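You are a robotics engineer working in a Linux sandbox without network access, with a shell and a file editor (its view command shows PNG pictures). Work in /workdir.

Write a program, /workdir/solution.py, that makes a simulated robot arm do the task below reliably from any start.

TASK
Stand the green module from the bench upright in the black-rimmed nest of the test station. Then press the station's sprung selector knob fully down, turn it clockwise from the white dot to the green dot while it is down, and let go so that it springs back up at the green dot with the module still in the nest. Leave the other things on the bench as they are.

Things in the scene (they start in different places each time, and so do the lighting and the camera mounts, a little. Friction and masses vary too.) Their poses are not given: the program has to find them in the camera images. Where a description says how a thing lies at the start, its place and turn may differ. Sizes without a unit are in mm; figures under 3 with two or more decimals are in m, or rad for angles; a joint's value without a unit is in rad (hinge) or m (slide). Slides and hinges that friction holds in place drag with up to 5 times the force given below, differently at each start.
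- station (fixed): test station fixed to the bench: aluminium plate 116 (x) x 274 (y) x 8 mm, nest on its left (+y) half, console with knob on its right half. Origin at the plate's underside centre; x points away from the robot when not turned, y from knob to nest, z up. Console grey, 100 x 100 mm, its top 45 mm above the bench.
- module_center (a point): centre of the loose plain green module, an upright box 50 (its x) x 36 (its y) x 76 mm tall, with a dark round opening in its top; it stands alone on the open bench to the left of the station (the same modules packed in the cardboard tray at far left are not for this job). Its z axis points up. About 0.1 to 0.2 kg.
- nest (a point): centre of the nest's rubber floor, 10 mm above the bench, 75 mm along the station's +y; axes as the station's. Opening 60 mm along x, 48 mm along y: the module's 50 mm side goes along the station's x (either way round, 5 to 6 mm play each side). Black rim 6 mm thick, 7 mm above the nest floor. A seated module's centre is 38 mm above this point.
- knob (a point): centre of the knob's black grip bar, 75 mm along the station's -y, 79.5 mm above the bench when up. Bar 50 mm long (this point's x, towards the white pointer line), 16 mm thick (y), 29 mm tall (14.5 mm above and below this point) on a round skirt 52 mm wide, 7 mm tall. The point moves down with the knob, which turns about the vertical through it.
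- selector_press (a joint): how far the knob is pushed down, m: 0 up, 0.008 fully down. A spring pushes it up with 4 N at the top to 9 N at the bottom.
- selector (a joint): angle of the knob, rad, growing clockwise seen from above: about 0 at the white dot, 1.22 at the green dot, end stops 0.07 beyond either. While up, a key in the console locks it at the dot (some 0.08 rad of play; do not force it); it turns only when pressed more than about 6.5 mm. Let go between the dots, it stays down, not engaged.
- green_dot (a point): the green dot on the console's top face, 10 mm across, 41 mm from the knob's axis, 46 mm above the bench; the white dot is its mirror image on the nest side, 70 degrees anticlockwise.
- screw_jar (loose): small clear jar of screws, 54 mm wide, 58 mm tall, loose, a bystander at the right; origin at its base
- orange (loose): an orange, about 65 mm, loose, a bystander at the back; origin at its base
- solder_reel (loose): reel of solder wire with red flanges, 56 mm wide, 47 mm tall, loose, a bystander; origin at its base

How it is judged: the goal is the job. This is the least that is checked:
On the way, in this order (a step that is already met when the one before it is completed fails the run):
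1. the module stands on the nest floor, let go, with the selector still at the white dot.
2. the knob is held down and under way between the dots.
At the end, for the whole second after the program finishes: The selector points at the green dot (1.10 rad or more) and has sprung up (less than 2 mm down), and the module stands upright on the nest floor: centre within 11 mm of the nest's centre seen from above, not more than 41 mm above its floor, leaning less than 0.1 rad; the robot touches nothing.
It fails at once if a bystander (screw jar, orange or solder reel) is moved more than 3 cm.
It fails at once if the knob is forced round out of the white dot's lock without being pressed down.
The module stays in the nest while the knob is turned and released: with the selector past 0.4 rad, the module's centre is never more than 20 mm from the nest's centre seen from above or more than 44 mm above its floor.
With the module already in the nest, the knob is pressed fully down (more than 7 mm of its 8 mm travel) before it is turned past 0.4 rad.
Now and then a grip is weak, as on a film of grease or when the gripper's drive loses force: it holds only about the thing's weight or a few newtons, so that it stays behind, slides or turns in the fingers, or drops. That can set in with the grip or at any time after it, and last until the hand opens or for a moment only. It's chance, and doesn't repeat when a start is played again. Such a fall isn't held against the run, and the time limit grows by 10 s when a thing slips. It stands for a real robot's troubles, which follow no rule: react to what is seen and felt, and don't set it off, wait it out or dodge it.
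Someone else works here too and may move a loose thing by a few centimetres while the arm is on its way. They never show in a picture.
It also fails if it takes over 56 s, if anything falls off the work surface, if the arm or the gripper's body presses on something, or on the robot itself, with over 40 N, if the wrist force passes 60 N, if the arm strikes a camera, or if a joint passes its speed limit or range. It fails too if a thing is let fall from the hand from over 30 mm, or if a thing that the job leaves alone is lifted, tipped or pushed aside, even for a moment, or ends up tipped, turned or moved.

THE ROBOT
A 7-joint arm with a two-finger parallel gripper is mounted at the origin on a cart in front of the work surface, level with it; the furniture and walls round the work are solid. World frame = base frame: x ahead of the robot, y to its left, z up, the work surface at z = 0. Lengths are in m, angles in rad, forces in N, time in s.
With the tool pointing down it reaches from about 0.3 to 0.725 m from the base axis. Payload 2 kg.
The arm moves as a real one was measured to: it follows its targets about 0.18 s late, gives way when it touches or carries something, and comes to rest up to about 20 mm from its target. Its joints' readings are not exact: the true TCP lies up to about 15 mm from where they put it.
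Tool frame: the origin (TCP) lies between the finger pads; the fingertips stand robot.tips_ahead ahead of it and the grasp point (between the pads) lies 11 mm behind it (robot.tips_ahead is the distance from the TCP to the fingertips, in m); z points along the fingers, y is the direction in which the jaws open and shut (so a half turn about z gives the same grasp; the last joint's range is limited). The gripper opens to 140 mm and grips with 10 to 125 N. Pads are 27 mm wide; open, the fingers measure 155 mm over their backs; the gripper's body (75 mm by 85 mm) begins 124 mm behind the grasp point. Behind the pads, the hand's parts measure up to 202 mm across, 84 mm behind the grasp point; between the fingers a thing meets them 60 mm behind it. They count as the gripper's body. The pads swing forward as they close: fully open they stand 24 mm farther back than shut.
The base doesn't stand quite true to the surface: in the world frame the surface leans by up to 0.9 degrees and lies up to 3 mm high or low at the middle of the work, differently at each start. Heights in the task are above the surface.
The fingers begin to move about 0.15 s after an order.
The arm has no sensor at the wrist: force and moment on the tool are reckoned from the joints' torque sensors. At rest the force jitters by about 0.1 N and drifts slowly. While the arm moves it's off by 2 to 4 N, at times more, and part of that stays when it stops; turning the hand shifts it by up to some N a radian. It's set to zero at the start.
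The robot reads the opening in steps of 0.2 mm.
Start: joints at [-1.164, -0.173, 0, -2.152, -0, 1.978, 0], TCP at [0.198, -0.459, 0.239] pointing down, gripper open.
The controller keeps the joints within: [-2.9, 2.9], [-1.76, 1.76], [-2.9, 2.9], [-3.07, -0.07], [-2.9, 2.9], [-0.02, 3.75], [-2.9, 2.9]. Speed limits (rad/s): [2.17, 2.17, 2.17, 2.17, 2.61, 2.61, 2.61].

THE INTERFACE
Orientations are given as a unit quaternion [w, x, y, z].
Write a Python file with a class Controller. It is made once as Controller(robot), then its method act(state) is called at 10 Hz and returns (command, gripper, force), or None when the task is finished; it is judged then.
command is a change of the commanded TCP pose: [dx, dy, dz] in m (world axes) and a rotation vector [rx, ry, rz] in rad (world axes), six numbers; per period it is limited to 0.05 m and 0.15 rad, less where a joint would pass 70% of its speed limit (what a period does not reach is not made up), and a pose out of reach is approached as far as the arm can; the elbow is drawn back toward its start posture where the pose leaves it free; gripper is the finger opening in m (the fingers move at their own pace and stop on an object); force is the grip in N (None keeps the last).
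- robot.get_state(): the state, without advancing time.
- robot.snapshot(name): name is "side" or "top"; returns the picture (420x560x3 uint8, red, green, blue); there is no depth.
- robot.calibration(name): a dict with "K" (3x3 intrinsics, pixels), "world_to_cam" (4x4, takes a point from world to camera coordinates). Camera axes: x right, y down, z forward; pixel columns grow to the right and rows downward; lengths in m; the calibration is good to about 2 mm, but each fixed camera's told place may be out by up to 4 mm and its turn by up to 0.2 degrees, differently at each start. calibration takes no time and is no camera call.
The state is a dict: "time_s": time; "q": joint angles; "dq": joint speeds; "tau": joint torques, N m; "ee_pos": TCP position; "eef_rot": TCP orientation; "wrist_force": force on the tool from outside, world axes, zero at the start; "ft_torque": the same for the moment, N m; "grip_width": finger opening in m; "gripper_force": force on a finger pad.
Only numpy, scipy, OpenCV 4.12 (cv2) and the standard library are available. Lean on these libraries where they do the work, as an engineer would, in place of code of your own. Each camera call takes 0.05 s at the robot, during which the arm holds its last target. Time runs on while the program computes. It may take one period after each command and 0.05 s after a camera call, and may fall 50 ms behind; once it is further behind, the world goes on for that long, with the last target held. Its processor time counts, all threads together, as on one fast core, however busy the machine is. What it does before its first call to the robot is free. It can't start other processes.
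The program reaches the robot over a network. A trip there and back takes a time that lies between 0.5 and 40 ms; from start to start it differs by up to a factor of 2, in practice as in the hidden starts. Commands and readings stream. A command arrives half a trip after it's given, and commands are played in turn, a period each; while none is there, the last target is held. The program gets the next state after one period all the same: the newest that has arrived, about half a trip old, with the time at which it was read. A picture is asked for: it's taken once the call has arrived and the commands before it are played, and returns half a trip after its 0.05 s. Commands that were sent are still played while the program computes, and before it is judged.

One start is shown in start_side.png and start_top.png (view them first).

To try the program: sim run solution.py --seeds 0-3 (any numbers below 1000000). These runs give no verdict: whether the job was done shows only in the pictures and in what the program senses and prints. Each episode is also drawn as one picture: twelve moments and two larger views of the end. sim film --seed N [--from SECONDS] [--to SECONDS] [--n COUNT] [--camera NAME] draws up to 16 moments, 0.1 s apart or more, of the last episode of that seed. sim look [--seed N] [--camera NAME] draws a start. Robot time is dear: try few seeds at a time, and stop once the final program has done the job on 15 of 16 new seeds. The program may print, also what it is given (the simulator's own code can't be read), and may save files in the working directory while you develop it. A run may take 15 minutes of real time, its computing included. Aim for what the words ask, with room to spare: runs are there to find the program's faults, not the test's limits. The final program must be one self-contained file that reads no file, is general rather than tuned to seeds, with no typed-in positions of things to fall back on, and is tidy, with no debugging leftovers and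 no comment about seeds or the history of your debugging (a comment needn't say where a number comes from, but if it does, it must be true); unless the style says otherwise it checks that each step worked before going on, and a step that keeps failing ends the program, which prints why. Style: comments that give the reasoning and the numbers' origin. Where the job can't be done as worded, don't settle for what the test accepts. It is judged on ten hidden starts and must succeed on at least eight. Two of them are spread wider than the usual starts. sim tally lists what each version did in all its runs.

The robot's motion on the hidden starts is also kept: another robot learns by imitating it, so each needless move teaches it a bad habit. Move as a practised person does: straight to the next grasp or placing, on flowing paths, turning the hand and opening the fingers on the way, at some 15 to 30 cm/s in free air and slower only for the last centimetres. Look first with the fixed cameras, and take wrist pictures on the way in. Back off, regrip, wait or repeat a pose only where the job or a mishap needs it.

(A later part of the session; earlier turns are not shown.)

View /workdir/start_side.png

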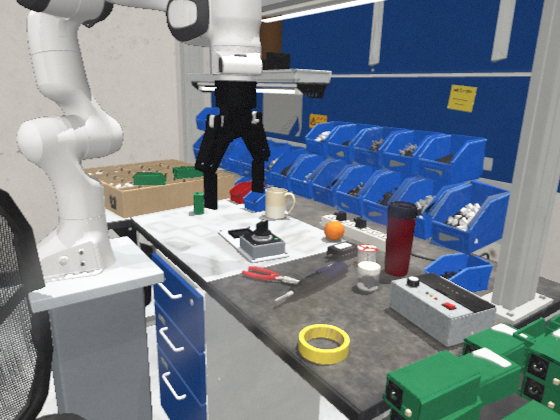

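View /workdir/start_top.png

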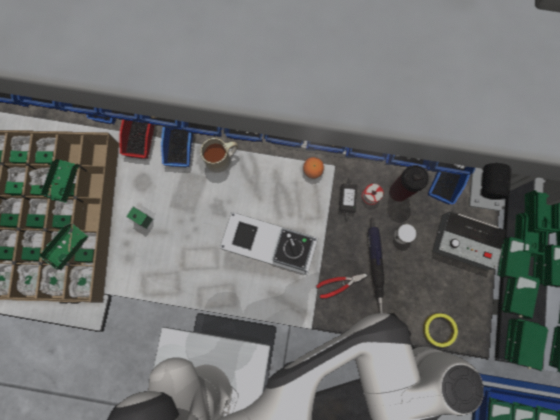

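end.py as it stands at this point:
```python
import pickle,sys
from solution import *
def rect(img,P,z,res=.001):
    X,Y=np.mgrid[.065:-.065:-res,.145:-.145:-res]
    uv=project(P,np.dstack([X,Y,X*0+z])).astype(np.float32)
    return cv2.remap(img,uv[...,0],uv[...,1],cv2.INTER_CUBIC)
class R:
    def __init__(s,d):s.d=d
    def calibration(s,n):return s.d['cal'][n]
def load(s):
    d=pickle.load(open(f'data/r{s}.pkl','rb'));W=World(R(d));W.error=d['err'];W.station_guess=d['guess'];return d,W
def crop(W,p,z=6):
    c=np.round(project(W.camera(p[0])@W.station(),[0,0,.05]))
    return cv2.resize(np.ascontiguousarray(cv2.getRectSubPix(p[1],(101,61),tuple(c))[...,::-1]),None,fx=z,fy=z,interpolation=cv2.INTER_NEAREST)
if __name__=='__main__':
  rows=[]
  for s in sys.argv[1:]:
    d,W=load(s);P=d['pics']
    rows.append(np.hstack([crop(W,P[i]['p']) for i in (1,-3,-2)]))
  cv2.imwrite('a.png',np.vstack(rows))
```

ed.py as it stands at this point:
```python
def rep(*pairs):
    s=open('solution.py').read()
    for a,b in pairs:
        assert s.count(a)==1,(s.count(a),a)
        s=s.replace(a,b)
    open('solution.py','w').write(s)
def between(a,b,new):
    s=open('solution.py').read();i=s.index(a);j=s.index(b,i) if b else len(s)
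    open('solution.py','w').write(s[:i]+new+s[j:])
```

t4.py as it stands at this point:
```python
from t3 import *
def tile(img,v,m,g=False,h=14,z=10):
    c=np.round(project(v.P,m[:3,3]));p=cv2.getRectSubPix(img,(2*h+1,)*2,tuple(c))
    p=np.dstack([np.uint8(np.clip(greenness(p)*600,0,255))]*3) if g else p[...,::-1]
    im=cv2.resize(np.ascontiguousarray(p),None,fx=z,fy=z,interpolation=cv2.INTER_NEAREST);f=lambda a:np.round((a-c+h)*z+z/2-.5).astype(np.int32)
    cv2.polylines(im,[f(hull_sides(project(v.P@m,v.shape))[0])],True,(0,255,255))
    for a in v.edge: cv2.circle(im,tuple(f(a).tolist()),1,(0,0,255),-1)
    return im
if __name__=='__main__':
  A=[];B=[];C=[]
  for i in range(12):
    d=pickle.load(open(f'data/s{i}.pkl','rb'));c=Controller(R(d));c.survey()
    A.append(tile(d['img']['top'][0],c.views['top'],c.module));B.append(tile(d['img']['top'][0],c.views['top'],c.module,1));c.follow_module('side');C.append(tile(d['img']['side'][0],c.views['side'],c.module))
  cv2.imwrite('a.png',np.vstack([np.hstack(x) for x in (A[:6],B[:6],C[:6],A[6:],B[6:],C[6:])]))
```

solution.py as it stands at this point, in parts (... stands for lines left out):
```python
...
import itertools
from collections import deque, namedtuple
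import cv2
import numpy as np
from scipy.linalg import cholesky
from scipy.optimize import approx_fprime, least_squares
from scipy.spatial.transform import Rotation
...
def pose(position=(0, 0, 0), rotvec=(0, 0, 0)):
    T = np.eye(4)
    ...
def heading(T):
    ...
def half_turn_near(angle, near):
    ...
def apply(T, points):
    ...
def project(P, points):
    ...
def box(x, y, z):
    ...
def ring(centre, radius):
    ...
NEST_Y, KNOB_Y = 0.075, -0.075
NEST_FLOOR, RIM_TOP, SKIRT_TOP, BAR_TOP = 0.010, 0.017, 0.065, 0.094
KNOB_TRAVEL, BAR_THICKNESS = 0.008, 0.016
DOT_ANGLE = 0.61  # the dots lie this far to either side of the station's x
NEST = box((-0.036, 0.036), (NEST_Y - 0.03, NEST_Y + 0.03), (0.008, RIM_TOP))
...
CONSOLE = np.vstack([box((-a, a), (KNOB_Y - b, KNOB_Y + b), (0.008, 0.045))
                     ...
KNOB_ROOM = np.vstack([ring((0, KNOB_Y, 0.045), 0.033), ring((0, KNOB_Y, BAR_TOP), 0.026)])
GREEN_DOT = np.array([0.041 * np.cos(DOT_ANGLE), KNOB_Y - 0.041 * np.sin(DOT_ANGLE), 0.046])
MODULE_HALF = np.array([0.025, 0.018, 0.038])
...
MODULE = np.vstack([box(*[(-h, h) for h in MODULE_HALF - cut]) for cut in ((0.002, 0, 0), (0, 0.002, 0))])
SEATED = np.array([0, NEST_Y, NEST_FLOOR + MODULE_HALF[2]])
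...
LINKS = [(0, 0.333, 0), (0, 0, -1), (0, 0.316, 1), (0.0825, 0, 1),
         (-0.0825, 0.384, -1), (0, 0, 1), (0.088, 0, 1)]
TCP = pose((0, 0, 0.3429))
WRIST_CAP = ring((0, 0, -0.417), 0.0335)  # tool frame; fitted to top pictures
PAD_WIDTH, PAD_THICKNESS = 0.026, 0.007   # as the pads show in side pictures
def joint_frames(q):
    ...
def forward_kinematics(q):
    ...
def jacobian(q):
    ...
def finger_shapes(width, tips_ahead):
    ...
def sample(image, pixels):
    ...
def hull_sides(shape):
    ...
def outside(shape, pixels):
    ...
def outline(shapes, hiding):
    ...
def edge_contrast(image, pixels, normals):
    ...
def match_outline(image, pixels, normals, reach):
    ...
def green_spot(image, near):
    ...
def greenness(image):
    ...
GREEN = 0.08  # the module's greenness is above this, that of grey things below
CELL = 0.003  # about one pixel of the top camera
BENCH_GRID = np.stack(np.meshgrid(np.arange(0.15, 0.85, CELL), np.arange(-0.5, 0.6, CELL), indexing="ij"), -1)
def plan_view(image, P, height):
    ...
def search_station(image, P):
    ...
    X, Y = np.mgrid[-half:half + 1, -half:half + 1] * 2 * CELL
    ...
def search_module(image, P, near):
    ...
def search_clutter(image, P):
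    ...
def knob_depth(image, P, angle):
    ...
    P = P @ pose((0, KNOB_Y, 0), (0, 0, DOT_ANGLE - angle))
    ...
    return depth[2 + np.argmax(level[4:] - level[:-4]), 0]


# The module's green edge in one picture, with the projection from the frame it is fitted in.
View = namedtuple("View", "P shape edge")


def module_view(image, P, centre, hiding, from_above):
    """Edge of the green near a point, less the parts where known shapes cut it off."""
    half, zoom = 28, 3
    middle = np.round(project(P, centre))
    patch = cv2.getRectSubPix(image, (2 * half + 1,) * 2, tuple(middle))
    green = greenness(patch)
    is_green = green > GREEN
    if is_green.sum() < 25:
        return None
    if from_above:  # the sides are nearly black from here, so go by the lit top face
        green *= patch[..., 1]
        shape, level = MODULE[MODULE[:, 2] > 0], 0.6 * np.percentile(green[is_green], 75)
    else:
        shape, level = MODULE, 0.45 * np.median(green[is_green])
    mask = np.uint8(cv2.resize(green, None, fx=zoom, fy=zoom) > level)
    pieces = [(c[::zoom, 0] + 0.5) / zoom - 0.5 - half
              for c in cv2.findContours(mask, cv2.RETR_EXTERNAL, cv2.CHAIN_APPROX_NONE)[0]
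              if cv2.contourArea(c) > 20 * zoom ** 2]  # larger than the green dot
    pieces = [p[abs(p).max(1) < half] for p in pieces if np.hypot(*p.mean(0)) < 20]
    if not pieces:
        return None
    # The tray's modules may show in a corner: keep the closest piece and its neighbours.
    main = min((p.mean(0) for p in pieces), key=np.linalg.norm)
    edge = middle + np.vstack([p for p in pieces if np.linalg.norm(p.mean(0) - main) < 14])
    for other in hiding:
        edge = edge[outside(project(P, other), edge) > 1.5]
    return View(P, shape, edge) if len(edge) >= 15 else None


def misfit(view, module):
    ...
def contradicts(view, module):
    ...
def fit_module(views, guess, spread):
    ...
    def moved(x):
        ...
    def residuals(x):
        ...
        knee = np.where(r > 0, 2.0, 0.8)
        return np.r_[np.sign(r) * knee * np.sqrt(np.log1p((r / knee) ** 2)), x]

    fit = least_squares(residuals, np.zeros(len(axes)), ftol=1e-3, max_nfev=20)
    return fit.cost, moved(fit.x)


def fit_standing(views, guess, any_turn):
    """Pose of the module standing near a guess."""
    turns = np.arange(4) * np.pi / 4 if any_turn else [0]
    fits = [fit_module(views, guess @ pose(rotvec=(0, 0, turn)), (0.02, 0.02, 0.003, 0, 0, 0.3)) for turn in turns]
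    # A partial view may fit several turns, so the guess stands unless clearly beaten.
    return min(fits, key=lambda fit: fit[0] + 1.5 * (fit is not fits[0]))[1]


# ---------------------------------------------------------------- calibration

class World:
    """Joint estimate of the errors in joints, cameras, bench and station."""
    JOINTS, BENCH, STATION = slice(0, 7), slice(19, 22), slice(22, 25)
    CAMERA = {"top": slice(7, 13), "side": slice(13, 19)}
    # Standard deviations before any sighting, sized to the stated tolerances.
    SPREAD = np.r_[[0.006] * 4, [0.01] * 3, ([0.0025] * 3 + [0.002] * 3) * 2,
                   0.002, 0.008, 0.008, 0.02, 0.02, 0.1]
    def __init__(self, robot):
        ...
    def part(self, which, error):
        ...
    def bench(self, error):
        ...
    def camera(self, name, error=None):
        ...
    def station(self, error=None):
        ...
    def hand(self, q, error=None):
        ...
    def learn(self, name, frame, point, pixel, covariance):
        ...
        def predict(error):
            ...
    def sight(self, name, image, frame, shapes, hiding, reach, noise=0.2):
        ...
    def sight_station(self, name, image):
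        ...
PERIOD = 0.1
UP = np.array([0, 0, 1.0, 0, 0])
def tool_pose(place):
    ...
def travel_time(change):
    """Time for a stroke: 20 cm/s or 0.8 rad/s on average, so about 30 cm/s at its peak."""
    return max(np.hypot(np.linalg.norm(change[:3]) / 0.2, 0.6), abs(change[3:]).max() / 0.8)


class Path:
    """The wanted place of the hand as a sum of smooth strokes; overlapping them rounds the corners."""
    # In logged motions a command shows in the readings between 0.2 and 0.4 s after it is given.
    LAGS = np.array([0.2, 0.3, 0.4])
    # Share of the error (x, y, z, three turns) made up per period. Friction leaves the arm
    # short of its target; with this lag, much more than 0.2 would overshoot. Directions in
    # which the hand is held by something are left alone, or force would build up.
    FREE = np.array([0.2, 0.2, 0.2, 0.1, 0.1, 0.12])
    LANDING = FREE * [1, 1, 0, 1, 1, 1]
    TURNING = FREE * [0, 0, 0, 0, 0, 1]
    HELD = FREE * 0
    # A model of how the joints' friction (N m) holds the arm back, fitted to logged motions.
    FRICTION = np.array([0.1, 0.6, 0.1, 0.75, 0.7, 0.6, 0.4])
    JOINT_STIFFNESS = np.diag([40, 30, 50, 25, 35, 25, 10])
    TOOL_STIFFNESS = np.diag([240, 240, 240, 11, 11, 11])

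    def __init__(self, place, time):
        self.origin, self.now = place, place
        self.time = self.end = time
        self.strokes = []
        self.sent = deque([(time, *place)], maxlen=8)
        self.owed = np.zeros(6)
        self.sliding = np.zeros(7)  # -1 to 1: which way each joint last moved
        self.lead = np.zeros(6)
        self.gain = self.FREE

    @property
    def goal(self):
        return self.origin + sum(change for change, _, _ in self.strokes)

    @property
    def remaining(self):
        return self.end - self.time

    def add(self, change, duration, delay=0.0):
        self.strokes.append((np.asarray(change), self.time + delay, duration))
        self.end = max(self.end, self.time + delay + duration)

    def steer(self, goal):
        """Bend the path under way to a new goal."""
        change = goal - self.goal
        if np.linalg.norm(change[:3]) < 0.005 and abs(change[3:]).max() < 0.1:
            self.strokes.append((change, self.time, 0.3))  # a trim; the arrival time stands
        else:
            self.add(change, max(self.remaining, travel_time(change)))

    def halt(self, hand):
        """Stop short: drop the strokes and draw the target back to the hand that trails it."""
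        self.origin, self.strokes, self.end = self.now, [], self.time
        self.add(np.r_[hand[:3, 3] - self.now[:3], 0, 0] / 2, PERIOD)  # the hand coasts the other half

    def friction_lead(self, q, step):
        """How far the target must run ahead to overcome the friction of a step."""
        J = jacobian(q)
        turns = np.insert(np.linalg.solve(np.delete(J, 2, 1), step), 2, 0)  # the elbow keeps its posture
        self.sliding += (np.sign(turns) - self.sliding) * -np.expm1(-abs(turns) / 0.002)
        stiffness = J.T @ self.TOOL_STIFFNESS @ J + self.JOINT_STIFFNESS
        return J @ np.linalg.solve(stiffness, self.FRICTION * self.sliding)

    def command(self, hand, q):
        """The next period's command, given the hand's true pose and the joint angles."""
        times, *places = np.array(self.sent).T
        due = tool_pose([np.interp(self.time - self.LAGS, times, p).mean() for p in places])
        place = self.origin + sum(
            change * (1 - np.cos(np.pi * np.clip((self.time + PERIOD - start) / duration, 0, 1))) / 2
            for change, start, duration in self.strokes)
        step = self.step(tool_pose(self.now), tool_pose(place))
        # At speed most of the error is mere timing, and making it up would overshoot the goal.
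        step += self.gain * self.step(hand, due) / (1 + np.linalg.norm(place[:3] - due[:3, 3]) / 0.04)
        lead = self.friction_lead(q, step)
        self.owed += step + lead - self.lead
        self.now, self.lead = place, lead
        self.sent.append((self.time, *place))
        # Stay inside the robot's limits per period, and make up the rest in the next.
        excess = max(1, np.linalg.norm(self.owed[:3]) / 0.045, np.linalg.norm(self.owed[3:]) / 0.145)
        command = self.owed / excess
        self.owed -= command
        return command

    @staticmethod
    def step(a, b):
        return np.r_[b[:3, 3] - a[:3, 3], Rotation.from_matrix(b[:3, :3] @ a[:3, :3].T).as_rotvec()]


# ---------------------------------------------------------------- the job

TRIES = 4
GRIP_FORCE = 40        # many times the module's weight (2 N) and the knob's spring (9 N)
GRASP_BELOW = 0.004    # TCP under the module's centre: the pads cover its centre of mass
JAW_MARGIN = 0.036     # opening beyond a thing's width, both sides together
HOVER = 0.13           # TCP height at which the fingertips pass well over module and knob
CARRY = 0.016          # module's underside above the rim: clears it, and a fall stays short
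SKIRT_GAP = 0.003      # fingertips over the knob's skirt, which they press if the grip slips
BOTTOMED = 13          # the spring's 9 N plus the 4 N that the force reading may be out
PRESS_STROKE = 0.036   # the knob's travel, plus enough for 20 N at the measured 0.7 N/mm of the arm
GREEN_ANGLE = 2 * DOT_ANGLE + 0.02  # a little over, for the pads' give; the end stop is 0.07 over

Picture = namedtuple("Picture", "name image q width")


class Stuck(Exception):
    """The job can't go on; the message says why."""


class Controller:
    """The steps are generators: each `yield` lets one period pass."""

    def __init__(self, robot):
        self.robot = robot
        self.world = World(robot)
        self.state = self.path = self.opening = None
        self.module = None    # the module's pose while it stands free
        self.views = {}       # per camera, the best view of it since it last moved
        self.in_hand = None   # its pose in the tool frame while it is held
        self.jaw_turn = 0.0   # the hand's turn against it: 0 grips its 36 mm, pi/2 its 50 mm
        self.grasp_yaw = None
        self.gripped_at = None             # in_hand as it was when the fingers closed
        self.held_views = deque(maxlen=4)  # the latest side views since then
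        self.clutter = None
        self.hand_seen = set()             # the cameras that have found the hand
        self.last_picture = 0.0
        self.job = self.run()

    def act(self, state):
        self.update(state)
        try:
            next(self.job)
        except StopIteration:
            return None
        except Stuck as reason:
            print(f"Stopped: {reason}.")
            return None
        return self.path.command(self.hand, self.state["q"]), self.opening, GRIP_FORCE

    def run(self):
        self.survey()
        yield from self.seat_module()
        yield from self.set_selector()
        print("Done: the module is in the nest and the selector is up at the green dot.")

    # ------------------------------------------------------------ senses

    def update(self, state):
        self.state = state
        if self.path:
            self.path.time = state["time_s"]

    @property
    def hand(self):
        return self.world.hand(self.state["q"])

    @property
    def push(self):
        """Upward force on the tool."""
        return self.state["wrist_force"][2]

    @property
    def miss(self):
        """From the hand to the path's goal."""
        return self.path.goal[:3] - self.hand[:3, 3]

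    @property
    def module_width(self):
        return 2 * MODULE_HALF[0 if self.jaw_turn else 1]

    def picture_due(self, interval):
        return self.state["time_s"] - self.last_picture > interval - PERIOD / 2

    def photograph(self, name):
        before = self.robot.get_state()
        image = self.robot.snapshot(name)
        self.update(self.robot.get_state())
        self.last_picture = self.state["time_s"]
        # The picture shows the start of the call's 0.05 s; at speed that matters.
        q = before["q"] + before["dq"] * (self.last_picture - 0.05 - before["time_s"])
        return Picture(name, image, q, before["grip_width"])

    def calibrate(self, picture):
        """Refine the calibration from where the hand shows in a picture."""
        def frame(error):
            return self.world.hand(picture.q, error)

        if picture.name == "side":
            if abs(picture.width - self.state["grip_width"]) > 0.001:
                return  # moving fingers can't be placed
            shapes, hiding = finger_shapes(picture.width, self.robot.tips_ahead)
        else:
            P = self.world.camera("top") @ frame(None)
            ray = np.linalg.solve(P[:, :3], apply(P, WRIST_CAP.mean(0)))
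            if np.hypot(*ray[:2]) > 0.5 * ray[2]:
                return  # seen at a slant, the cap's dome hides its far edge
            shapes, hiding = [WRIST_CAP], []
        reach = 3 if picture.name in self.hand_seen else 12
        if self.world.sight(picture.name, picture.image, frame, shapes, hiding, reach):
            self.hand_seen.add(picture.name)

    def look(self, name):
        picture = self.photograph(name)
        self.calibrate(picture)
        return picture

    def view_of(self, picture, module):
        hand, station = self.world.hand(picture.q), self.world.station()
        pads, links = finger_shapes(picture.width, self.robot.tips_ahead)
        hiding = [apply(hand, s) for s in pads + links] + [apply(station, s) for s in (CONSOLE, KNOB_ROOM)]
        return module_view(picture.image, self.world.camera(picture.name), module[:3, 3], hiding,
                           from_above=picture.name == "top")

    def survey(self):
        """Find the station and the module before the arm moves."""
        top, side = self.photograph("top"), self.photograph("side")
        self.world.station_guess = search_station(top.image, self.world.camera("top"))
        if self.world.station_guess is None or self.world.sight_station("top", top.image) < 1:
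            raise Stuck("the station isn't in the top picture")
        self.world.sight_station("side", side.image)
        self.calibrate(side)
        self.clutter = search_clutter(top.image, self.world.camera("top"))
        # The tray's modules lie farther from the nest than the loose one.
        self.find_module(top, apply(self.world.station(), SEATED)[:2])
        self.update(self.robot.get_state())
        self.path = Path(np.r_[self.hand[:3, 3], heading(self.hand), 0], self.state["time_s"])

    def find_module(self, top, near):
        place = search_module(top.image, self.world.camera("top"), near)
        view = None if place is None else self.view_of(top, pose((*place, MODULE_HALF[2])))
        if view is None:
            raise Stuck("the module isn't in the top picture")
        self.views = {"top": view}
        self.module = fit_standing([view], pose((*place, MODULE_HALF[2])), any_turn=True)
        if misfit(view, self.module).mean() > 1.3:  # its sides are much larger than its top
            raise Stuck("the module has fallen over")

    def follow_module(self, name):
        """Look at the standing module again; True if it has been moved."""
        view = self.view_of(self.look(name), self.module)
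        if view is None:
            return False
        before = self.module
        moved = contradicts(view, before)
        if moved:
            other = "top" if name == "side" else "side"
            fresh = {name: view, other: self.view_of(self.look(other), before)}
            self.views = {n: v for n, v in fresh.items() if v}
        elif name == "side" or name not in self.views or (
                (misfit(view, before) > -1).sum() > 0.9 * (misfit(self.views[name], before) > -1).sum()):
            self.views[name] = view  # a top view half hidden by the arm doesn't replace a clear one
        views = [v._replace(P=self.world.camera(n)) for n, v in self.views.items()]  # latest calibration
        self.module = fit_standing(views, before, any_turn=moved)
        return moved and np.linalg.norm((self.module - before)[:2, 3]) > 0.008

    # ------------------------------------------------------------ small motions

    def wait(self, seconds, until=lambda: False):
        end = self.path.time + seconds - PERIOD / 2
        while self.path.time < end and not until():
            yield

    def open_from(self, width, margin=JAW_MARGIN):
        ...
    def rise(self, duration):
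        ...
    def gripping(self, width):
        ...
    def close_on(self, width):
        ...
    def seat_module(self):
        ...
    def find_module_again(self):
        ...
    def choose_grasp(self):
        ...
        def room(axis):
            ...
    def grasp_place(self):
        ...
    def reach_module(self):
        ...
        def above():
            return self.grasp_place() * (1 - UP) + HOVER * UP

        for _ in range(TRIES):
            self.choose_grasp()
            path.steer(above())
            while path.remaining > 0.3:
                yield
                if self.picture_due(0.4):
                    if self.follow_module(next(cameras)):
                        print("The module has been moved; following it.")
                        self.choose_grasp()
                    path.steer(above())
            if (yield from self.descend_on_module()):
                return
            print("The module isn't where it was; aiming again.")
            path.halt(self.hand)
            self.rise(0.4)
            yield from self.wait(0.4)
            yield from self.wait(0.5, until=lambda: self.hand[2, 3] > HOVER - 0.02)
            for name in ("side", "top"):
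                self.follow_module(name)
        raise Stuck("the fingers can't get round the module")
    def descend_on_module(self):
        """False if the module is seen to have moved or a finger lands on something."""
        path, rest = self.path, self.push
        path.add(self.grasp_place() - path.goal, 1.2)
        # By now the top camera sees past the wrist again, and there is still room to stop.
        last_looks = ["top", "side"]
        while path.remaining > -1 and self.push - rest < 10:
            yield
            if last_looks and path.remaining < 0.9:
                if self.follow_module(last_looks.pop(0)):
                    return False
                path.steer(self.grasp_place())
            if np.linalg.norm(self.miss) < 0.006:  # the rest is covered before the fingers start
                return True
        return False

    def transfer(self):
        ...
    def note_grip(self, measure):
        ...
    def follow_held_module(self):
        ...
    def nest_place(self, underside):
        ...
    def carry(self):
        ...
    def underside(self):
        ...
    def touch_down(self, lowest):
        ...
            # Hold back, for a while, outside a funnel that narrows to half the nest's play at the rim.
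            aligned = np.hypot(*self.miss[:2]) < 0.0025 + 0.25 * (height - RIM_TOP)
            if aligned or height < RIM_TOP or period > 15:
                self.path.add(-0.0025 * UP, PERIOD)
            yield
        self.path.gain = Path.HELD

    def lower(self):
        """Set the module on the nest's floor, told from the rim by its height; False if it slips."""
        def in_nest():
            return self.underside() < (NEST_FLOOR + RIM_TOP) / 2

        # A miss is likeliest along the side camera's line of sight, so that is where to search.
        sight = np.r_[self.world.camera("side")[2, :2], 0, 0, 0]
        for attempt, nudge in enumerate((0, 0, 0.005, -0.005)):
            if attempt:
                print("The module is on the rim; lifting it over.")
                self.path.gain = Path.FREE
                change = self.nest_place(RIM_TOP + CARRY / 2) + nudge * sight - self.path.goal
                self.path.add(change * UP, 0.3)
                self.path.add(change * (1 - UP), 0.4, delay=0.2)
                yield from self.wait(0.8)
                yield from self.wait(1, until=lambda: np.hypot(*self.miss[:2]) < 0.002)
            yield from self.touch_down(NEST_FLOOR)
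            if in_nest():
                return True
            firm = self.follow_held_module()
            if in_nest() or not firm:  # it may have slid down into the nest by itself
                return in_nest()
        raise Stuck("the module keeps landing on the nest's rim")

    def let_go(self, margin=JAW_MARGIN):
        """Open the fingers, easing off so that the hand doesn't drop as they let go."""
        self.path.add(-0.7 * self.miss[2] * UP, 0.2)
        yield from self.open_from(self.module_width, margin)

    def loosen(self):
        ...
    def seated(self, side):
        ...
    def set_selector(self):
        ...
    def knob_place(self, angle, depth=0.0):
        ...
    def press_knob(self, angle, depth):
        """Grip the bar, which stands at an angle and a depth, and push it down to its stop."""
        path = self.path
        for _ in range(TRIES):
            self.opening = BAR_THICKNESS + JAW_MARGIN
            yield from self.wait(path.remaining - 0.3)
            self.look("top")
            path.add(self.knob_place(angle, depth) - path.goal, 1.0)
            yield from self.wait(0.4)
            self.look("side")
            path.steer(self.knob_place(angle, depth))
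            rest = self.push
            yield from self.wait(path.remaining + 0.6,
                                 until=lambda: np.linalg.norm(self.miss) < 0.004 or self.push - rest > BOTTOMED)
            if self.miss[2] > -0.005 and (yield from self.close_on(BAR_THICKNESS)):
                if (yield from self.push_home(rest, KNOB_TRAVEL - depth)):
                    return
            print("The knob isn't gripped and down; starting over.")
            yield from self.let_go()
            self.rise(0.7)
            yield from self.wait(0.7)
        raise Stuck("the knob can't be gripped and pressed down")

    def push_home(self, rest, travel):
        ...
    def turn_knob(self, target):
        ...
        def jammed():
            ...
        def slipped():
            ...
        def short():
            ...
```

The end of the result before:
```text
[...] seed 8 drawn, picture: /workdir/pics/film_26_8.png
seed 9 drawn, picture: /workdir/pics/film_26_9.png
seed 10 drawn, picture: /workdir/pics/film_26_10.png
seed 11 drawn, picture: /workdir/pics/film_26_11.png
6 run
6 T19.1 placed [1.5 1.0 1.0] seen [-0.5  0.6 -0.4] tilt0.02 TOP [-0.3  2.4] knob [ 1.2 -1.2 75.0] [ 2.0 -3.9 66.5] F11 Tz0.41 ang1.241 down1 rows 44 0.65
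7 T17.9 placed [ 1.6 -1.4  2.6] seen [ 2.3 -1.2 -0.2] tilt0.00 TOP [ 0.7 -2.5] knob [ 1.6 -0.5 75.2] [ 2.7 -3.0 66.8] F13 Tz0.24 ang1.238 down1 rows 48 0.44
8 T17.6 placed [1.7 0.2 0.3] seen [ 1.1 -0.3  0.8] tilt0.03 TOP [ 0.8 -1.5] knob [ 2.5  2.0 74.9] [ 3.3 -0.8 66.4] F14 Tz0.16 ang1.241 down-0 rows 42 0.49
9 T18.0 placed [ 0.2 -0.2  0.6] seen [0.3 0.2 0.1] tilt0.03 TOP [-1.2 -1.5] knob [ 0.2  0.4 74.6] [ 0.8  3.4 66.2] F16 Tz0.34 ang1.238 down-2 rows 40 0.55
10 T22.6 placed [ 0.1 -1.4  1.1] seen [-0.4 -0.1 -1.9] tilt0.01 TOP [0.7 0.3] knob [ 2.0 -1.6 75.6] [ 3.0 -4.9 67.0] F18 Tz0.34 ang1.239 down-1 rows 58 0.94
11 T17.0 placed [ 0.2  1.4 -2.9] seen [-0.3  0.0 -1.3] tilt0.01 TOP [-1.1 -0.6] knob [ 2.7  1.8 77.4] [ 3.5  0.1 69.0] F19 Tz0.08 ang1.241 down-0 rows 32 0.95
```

```bash
cd /workdir; cat > rm.py <<'E'
from end import *
R.tips_ahead=.008
np.set_printoptions(precision=1,suppress=True,linewidth=220,floatmode='fixed')
rows=[]
for s in sys.argv[1:]:
    d,W=load(s);c=Controller(R(d));c.world=W;T=[];P=d['pics']
    for p,nx in zip(P,P[1:]):
        if 'reach' not in p['ph'] or p['t']<2.3: continue
        W.error=p['err'];m=p['module'];pic=Picture(*p['p']);v=c.view_of(pic,m);Pm=W.camera(pic.name);h=18;z=5
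        ce=np.round(project(Pm,m[:3,3]));im=cv2.resize(np.ascontiguousarray(cv2.getRectSubPix(pic.image,(2*h+1,)*2,tuple(ce))[...,::-1]),None,fx=z,fy=z,interpolation=cv2.INTER_NEAREST);f=lambda a:np.round((a-ce+h)*z+z/2-.5).astype(np.int32)
        if v:
            cv2.polylines(im,[f(hull_sides(project(Pm@m,v.shape))[0])],True,(0,255,255))
            for a in v.edge: cv2.circle(im,tuple(f(a).tolist()),1,(0,0,255),-1)
        n=nx['module'];cv2.putText(im,'%.1f %.0f %.0f %.0f'%(p['t'],n[0,3]*1e3,n[1,3]*1e3,np.degrees(heading(n))%180),(2,12),0,.5,(255,0,255),2);T.append(im)
    rows.append(np.hstack((T+[0*im]*10)[:10]))
cv2.imwrite('a.png',np.vstack(rows))
E
python3 rm.py 6 7 10 8 9 2 3 4
```

View /workdir/a.png

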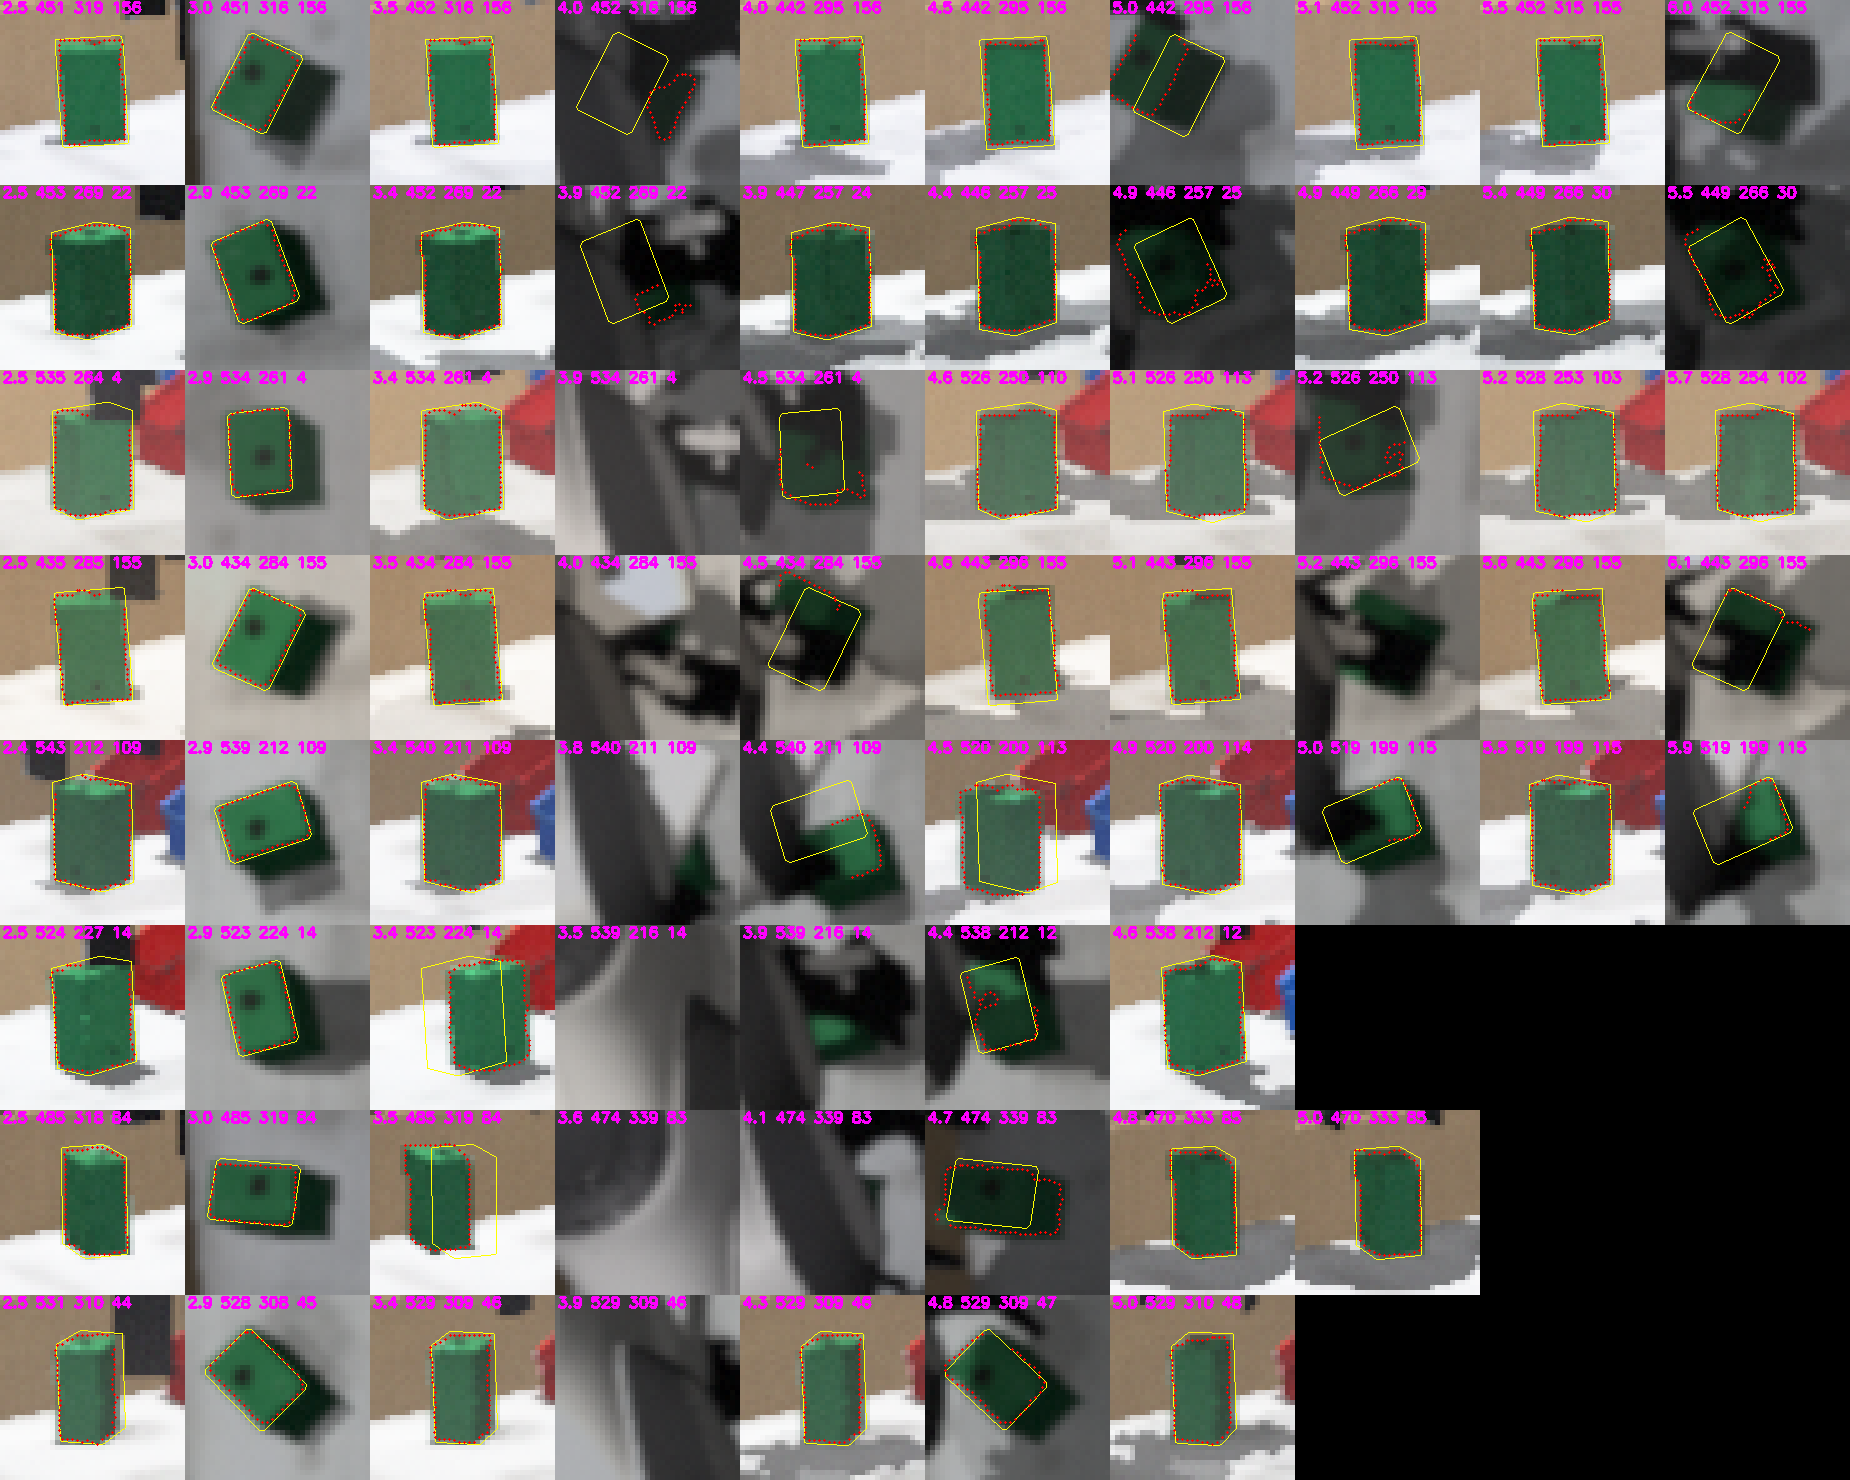

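```bash
cd /workdir; python3 - <<'E'
from ed import *
between('def fit_standing','# ---------------------------------------------------------------- calibration','')
between('    def find_module(self','    # ------------------------------------------------------------ small motions','''    def find_module(self, top, near):
        """Find the module in a top picture in which the arm is clear of it."""
        place = search_module(top.image, self.world.camera("top"), near)
        view = None if place is None else self.view_of(top, pose((*place, MODULE_HALF[2])), top_face=True)
        if view is None:
            raise Stuck("the module isn't in the top picture")
        guesses = [pose((*place, MODULE_HALF[2]), (0, 0, turn)) for turn in np.arange(4) * np.pi / 4]
        _, self.module = min((fit_module([view], g, (0.02, 0.02, 0, 0, 0, 0.5)) for g in guesses),
                             key=lambda fit: fit[0])
        if misfit(view, self.module).mean() > 1.3:  # its sides are much larger than its top
            raise Stuck("the module has fallen over")
        self.views, self.found_at = {"top": view}, self.module

    def follow_module(self, name):
        """Look at the standing module again; True if it has been moved."""
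        view = self.view_of(self.look(name), self.module)
        if view is None:
            return False
        before = self.module
        if contradicts(view, before):
            self.views.clear()
        if name == "side" or name not in self.views or self.views[name].shape is MODULE:
            self.views[name] = view  # the first, clear view of the top face is kept while it holds
        views = [v._replace(P=self.world.camera(n)) for n, v in self.views.items()]  # latest calibration
        if name == "side" and len(views) == 2 and self.views["top"].shape is not MODULE:
            # Two good views fix the bench's height here. With it, the side view alone gives distance.
            _, self.found_at = fit_module(views, before, (0.02, 0.02, 0.003, 0, 0, 0))
        _, self.module = fit_module(views, self.found_at, (0.03, 0.03, 0, 0, 0, 0.1))
        return np.linalg.norm((self.module - before)[:2, 3]) > 0.008

''')
rep(('hiding, from_above):','hiding, top_face):'),
('if from_above:  # the sides are nearly black from here, so go by the lit top face','if top_face:  # from above the sides are nearly black, and the lit top gives the sharper edge'),
('def view_of(self, picture, module):','def view_of(self, picture, module, top_face=False):'),
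('hiding,\n                           from_above=picture.name == "top")','hiding, top_face)'),
('''        self.views = {}   ''','''        self.found_at = None  # its pose when both cameras last saw it clearly
        self.views = {}   '''),
('''                if self.picture_due(0.4):
                    if self.follow_module(next(cameras)):''','''                # Over the last stretch the arm hides the module from the top camera.
                close = path.remaining < 1.0
                if self.picture_due(0.3 if close else 0.4):
                    if self.follow_module("side" if close else next(cameras)):'''),
('''            yield from self.wait(0.4)
            yield from self.wait(0.5, until=lambda: self.hand[2, 3] > HOVER - 0.02)
            for name in ("side", "top"):
                self.follow_module(name)
''','''            yield from self.wait(0.9, until=lambda: self.hand[2, 3] > HOVER - 0.025)
            self.follow_module("side")
'''),
('last_looks = ["top", "side"]','last_looks = ["side", "top"]'),('if last_looks and path.remaining < 0.9:','if last_looks and path.remaining < 1.05:'),
)
between('    def lower(self):','    def let_go','''    def lower(self):
        """Set the module on the nest's floor, told from the rim by its height; False if it slips."""
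        # A miss is likeliest along the side camera's line of sight, so that is where to search.
        sight = np.r_[self.world.camera("side")[2, :2], 0, 0, 0]
        limit = RIM_TOP - 0.0025  # the height is good to about 2.5 mm, and tends to read high
        for attempt, nudge in enumerate((0, 0.005, -0.005, 0)):
            if attempt:
                print("The module is on the rim; lifting it over.")
                self.path.gain = Path.FREE
                change = self.nest_place(RIM_TOP + CARRY / 2) + nudge * sight - self.path.goal
                self.path.add(change * UP, 0.3)
                self.path.add(change * (1 - UP), 0.4, delay=0.2)
                yield from self.wait(0.7)
            yield from self.touch_down(NEST_FLOOR)
            if self.underside() < limit:
                return True
            firm = self.follow_held_module()
            if self.underside() < limit or not firm:  # it may have slid down into the nest by itself
                return self.underside() < limit
        return True  # no place is lower: the look after letting go settles it

''')
E
cat > rm2.py <<'E'
from end import *
from t4 import tile
R.tips_ahead=.008
T=[]
for s in sys.argv[1:]:
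    d,W=load(s);c=Controller(R(d));c.world=W;P=d['pics'];W.error=P[2]['err'];c.find_module(Picture(*P[0]['p']),apply(W.station(),SEATED)[:2]);o=[]
    for p,nx in zip(P,P[1:]):
        if 'reach' not in p['ph']: continue
        W.error=nx['err'];c.look=lambda n:Picture(*p['p']);mv=c.follow_module(p['p'][0]);n=c.module
        o.append('%s%s %.0f,%.0f,%.0f/%.0f%s'%(p['p'][0][0],'!' if mv else '',*n[:3,3]*1e3,np.degrees(heading(n))%180,'' if 'top' in c.views and c.views['top'].shape is not MODULE else '*'))
    print(s,' | '.join(o))
    p=[p for p in P if 'carry' in p['ph'] and p['p'][0]=='side'][-1];W.error=p['err'];pic=Picture(*p['p']);m=W.hand(pic.q)@d['log'][-1]['in_hand']
    T.append(tile(pic.image,c.view_of(pic,m),m,h=19,z=9))
cv2.imwrite('a.png',np.vstack([np.hstack(T[:5]),np.hstack(T[5:10])]))
E
python3 rm2.py 2 3 4 5 6 7 8 9 10 11; python3 rp.py 6 7 8 9 10 11 | cut -c1-260
```

View /workdir/a.png

```text
2 s 522,226,41/15 | t 522,226,41/15 | s 522,225,42/14 | t 523,227,42/14 | s 524,227,41/14 | t 523,224,41/14 | s! 539,215,41/14* | t 539,215,41/14* | t 542,220,41/14* | t 541,217,41/13* | s 541,217,41/13*
3 s 484,317,40/84 | t 484,317,40/84 | s 485,316,40/83 | t 485,318,40/83 | s 485,318,40/83 | t 485,319,40/83 | s! 473,338,40/83* | t 473,338,40/83* | t 473,338,40/83* | t 474,346,40/84* | s 474,344,40/84* | s 474,344,40/84*
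4 s 529,311,38/42 | t 529,311,38/42 | s 529,310,41/42 | t 530,310,41/42 | s 531,310,41/43 | t 529,308,41/45 | s 529,308,40/46 | t 529,308,40/46 | s 529,309,39/46 | t 529,309,39/46 | s 529,309,38/46
5 s 506,181,40/141 | t 506,181,40/141 | s 506,179,41/142 | t 507,180,41/142 | s 508,179,40/142 | t 507,179,40/142 | s 507,179,38/143 | t 507,179,38/143 | s 507,180,38/142
6 s 451,316,39/156 | t 451,316,39/156 | s 451,316,39/156 | t 451,318,39/156 | s 451,318,39/156 | t 451,317,39/156 | s 452,316,40/156 | t 452,316,40/156 | s 451,316,40/156 | s 452,316,39/156 | t 452,316,39/156 | s 452,316,39/156 | s 452,316,40/156 | t 452,316,40/156 | s 452,316,40/156 | t 452,316,40/156 | s 452,316,39/156
7 s 450,270,40/22 | t 450,270,40/22 | s 450,270,40/22 | t 452,270,40/22 | s 453,269,40/22 | t 453,269,40/22 | s 452,269,40/22 | t 452,269,40/22 | s 452,269,40/22 | s 452,269,40/22 | t 452,269,40/22 | s 452,269,40/22 | s 452,270,40/22 | t 452,270,40/22 | s 452,270,40/22 | t 452,270,40/22 | s 452,270,40/22 | t 452,270,40/22 | s 452,270,40/22 | s 452,270,40/22
8 s 434,281,38/155 | t 434,281,38/155 | s 435,281,38/155 | t 436,286,38/155* | s 436,287,38/155* | t 435,286,38/155* | s 435,286,38/155* | t 435,286,38/155* | t! 444,300,38/152* | s 444,298,38/155* | s 444,298,38/155* | t 443,296,38/155* | s 443,296,38/155* | t 443,297,38/155* | s 444,297,38/155* | s 444,297,38/155*
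9 s 541,214,38/109 | t 541,214,38/109 | s 542,214,38/109 | t 542,213,38/109 | s 543,212,37/109 | t 539,211,37/109 | s 540,211,36/109 | t 540,211,36/109 | t! 521,206,36/107* | s 522,205,36/108* | s 522,205,36/108* | t 522,205,36/108* | s 522,205,36/108* | t 521,205,36/109* | s 521,205,36/109*
10 s 533,263,40/4 | t 533,263,40/4 | s 533,262,39/4 | t 534,264,39/4 | s 535,264,40/4 | t 534,261,40/4 | s 534,261,40/4 | t 534,261,40/4 | t 535,262,40/4 | s 535,263,38/4 | s 535,263,38/4 | t 535,263,38/4 | s 535,263,38/4 | s 535,263,38/4 | t 535,263,38/4 | s 535,263,37/4 | t 535,263,37/4 | s 535,263,38/4 | s! 529,270,38/2* | t 530,273,38/171* | t 530,273,38/171* | s 530,273,38/171* | t 530,274,38/172* | s 530,274,38/172* | s 530,274,38/172* | t 530,274,38/172* | t 529,271,38/177* | s 529,271,38/176* | s 529,271,38/176*
11 s 470,262,39/88 | t 470,262,39/88 | s 471,261,38/88 | t 475,267,38/84* | s 476,268,38/86* | s 476,267,38/87* | t 476,266,38/86* | s 476,266,38/86* | t 478,272,38/87* | t 477,268,38/87* | s 478,269,38/87*
s0.1[0.2 0.2] s0.6-- t1.1-- s1.6[0.1 0.5] t2.1[-0.4 -0.2] s2.5[-0.6 -0.6] t3.0[0.1 0.3] s3.5[ 0.5 -0.2] t4.0-- s4.0[-0.5 -0.3] s4.5[0.4 0.4] t5.0-- s5.1[0.1 0.3] s5.5[-0.2 -1.2] t6.0-- s6.5[ 0.2 -0.3] t7.2-- s7.4[0.6 2.0] sH9.1-- sH9.4-- sH9.7-- sH10.0[-0.7 -0
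s0.1[-0.2 -0.0] s0.6-- t1.1-- s1.5[-0.4 -0.2] t2.0[0.1 0.1] s2.5[1.0 1.2] t2.9[ 0.1 -0.6] s3.4[0.4 0.1] t3.9-- s3.9[ 0.7 -0.5] s4.4[ 0.1 -0.2] t4.9-- s4.9[-0.4  0.0] s5.4[-0.2  0.2] t5.5-- s5.5[ 0.1 -0.5] t6.0-- s6.1[-0.7  0.3] t6.5-- s6.6[0.1 0.2] s6.8[ 0.3 -
s0.1[0.1 0.4] s0.6-- t1.1-- s1.6[0.1 0.0] t2.1[-0.0 -0.2] s2.5[-0.3 -0.5] t3.0[-1.2  0.5] s3.5[ 0.1 -0.1] t4.0-- t4.5-- s4.6[0.7 0.7] s5.1[-0.1 -0.6] t5.2-- s5.6[0.1 0.3] t6.1-- s6.2[0.8 0.4] s6.4[ 0.8 -1.0] sH8.0[-0.2  0.1] sH8.3[-2.9  0.6] sH8.6[-10.9 -15.0]
s0.1[-0.1  0.2] s0.6-- t1.0-- s1.5[-0.1 -1.0] t2.0[ 0.9 -0.0] s2.4[0.2 0.4] t2.9[-1.5 -0.5] s3.4[0.2 0.1] t3.8-- t4.4-- s4.5[-0.4  0.4] s4.9[-0.1 -0.5] t5.0-- s5.5[0.2 0.8] t5.9-- s6.1[-0.2  1.1] sH7.9-- sH8.1-- sH8.4[12.4 -0.6] sH8.7[ 1.9 -0.2] sH8.9[-6.9 -0.
s0.1[-0.2 -0.2] s0.6-- t1.1-- s1.5[-0.2  0.5] t2.0[-0.5 -0.5] s2.5[ 0.5 -0.4] t2.9[1.1 0.3] s3.4[-0.1 -0.5] t3.9[-1.2 -0.2] t4.5-- s4.6[ 0.3 -0.3] s5.1[ 0.1 -0.4] t5.2-- s5.2[0.1 0.7] s5.7[-0.0  0.4] t6.2-- s6.6[-0.7  0.5] t7.2-- s7.3[-1.4  0.1] s8.4[-0.0  0.1
s0.1[-0.1 -0.2] s0.6-- t1.1-- s1.6[-0.1  0.5] t2.0[-0.3 -0.0] s2.1[ 0.7 -0.1] s2.6[-0.0  0.1] t3.1-- s3.5[-0.3 -0.4] t4.0-- t4.5-- s4.7[0.6 1.0] sH6.5-- sH6.7-- sH7.0[0.7 0.8] sH7.3-- sH7.6[11.2  0.4] tH7.8-- sH8.1[-2.5 -1.6] sH8.4--
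base [ 0.7 -3.7  0.4 -1.6  1.4  0.3  2.3  1.9  0.6 -3.6  2.0 -1.2] mean [ 1.2 -1.3] rms 2.77
nohold [ 0.5 -3.5  0.4 -1.6  1.2  0.5  2.5  1.9  0.7 -3.6  1.8 -1.0] mean [ 1.2 -1.2] rms 2.74
[0.006, 0.006, 0.006, 0.006, 0.02, 0.02, 0.02] [ 0.5 -3.4  0.2 -1.5  1.2  0.8  2.8  2.3  0.6 -3.4  1.9  1.1] mean [ 1.2 -0.7] rms 2.77
[0.01, 0.01, 0.01, 0.01, 0.015, 0.015, 0.015] [ 0.5 -3.5  0.2 -1.6  1.2  0.8  2.8  2.5  0.7 -3.5  1.9  0.9] mean [ 1.2 -0.7] rms 2.83
[0.003, 0.003, 0.003, 0.008, 0.015, 0.015, 0.01] [ 0.5 -3.4  0.2 -1.4  1.3  0.9  2.8  2.5  0.7 -3.2  1.9  1.0] mean [ 1.2 -0.6] rms 2.76
0.413 [ 1.0 -3.5  0.8 -1.3  1.8  0.7  2.8  1.9  1.0 -3.5  1.7 -1.4] mean [ 1.5 -1.2] rms 2.86
0.421 [ 0.1 -3.5 -0.1 -2.1  0.6  0.4  2.2  1.8  0.4 -3.7  1.5 -0.4] mean [ 0.8 -1.3] rms 2.64
```

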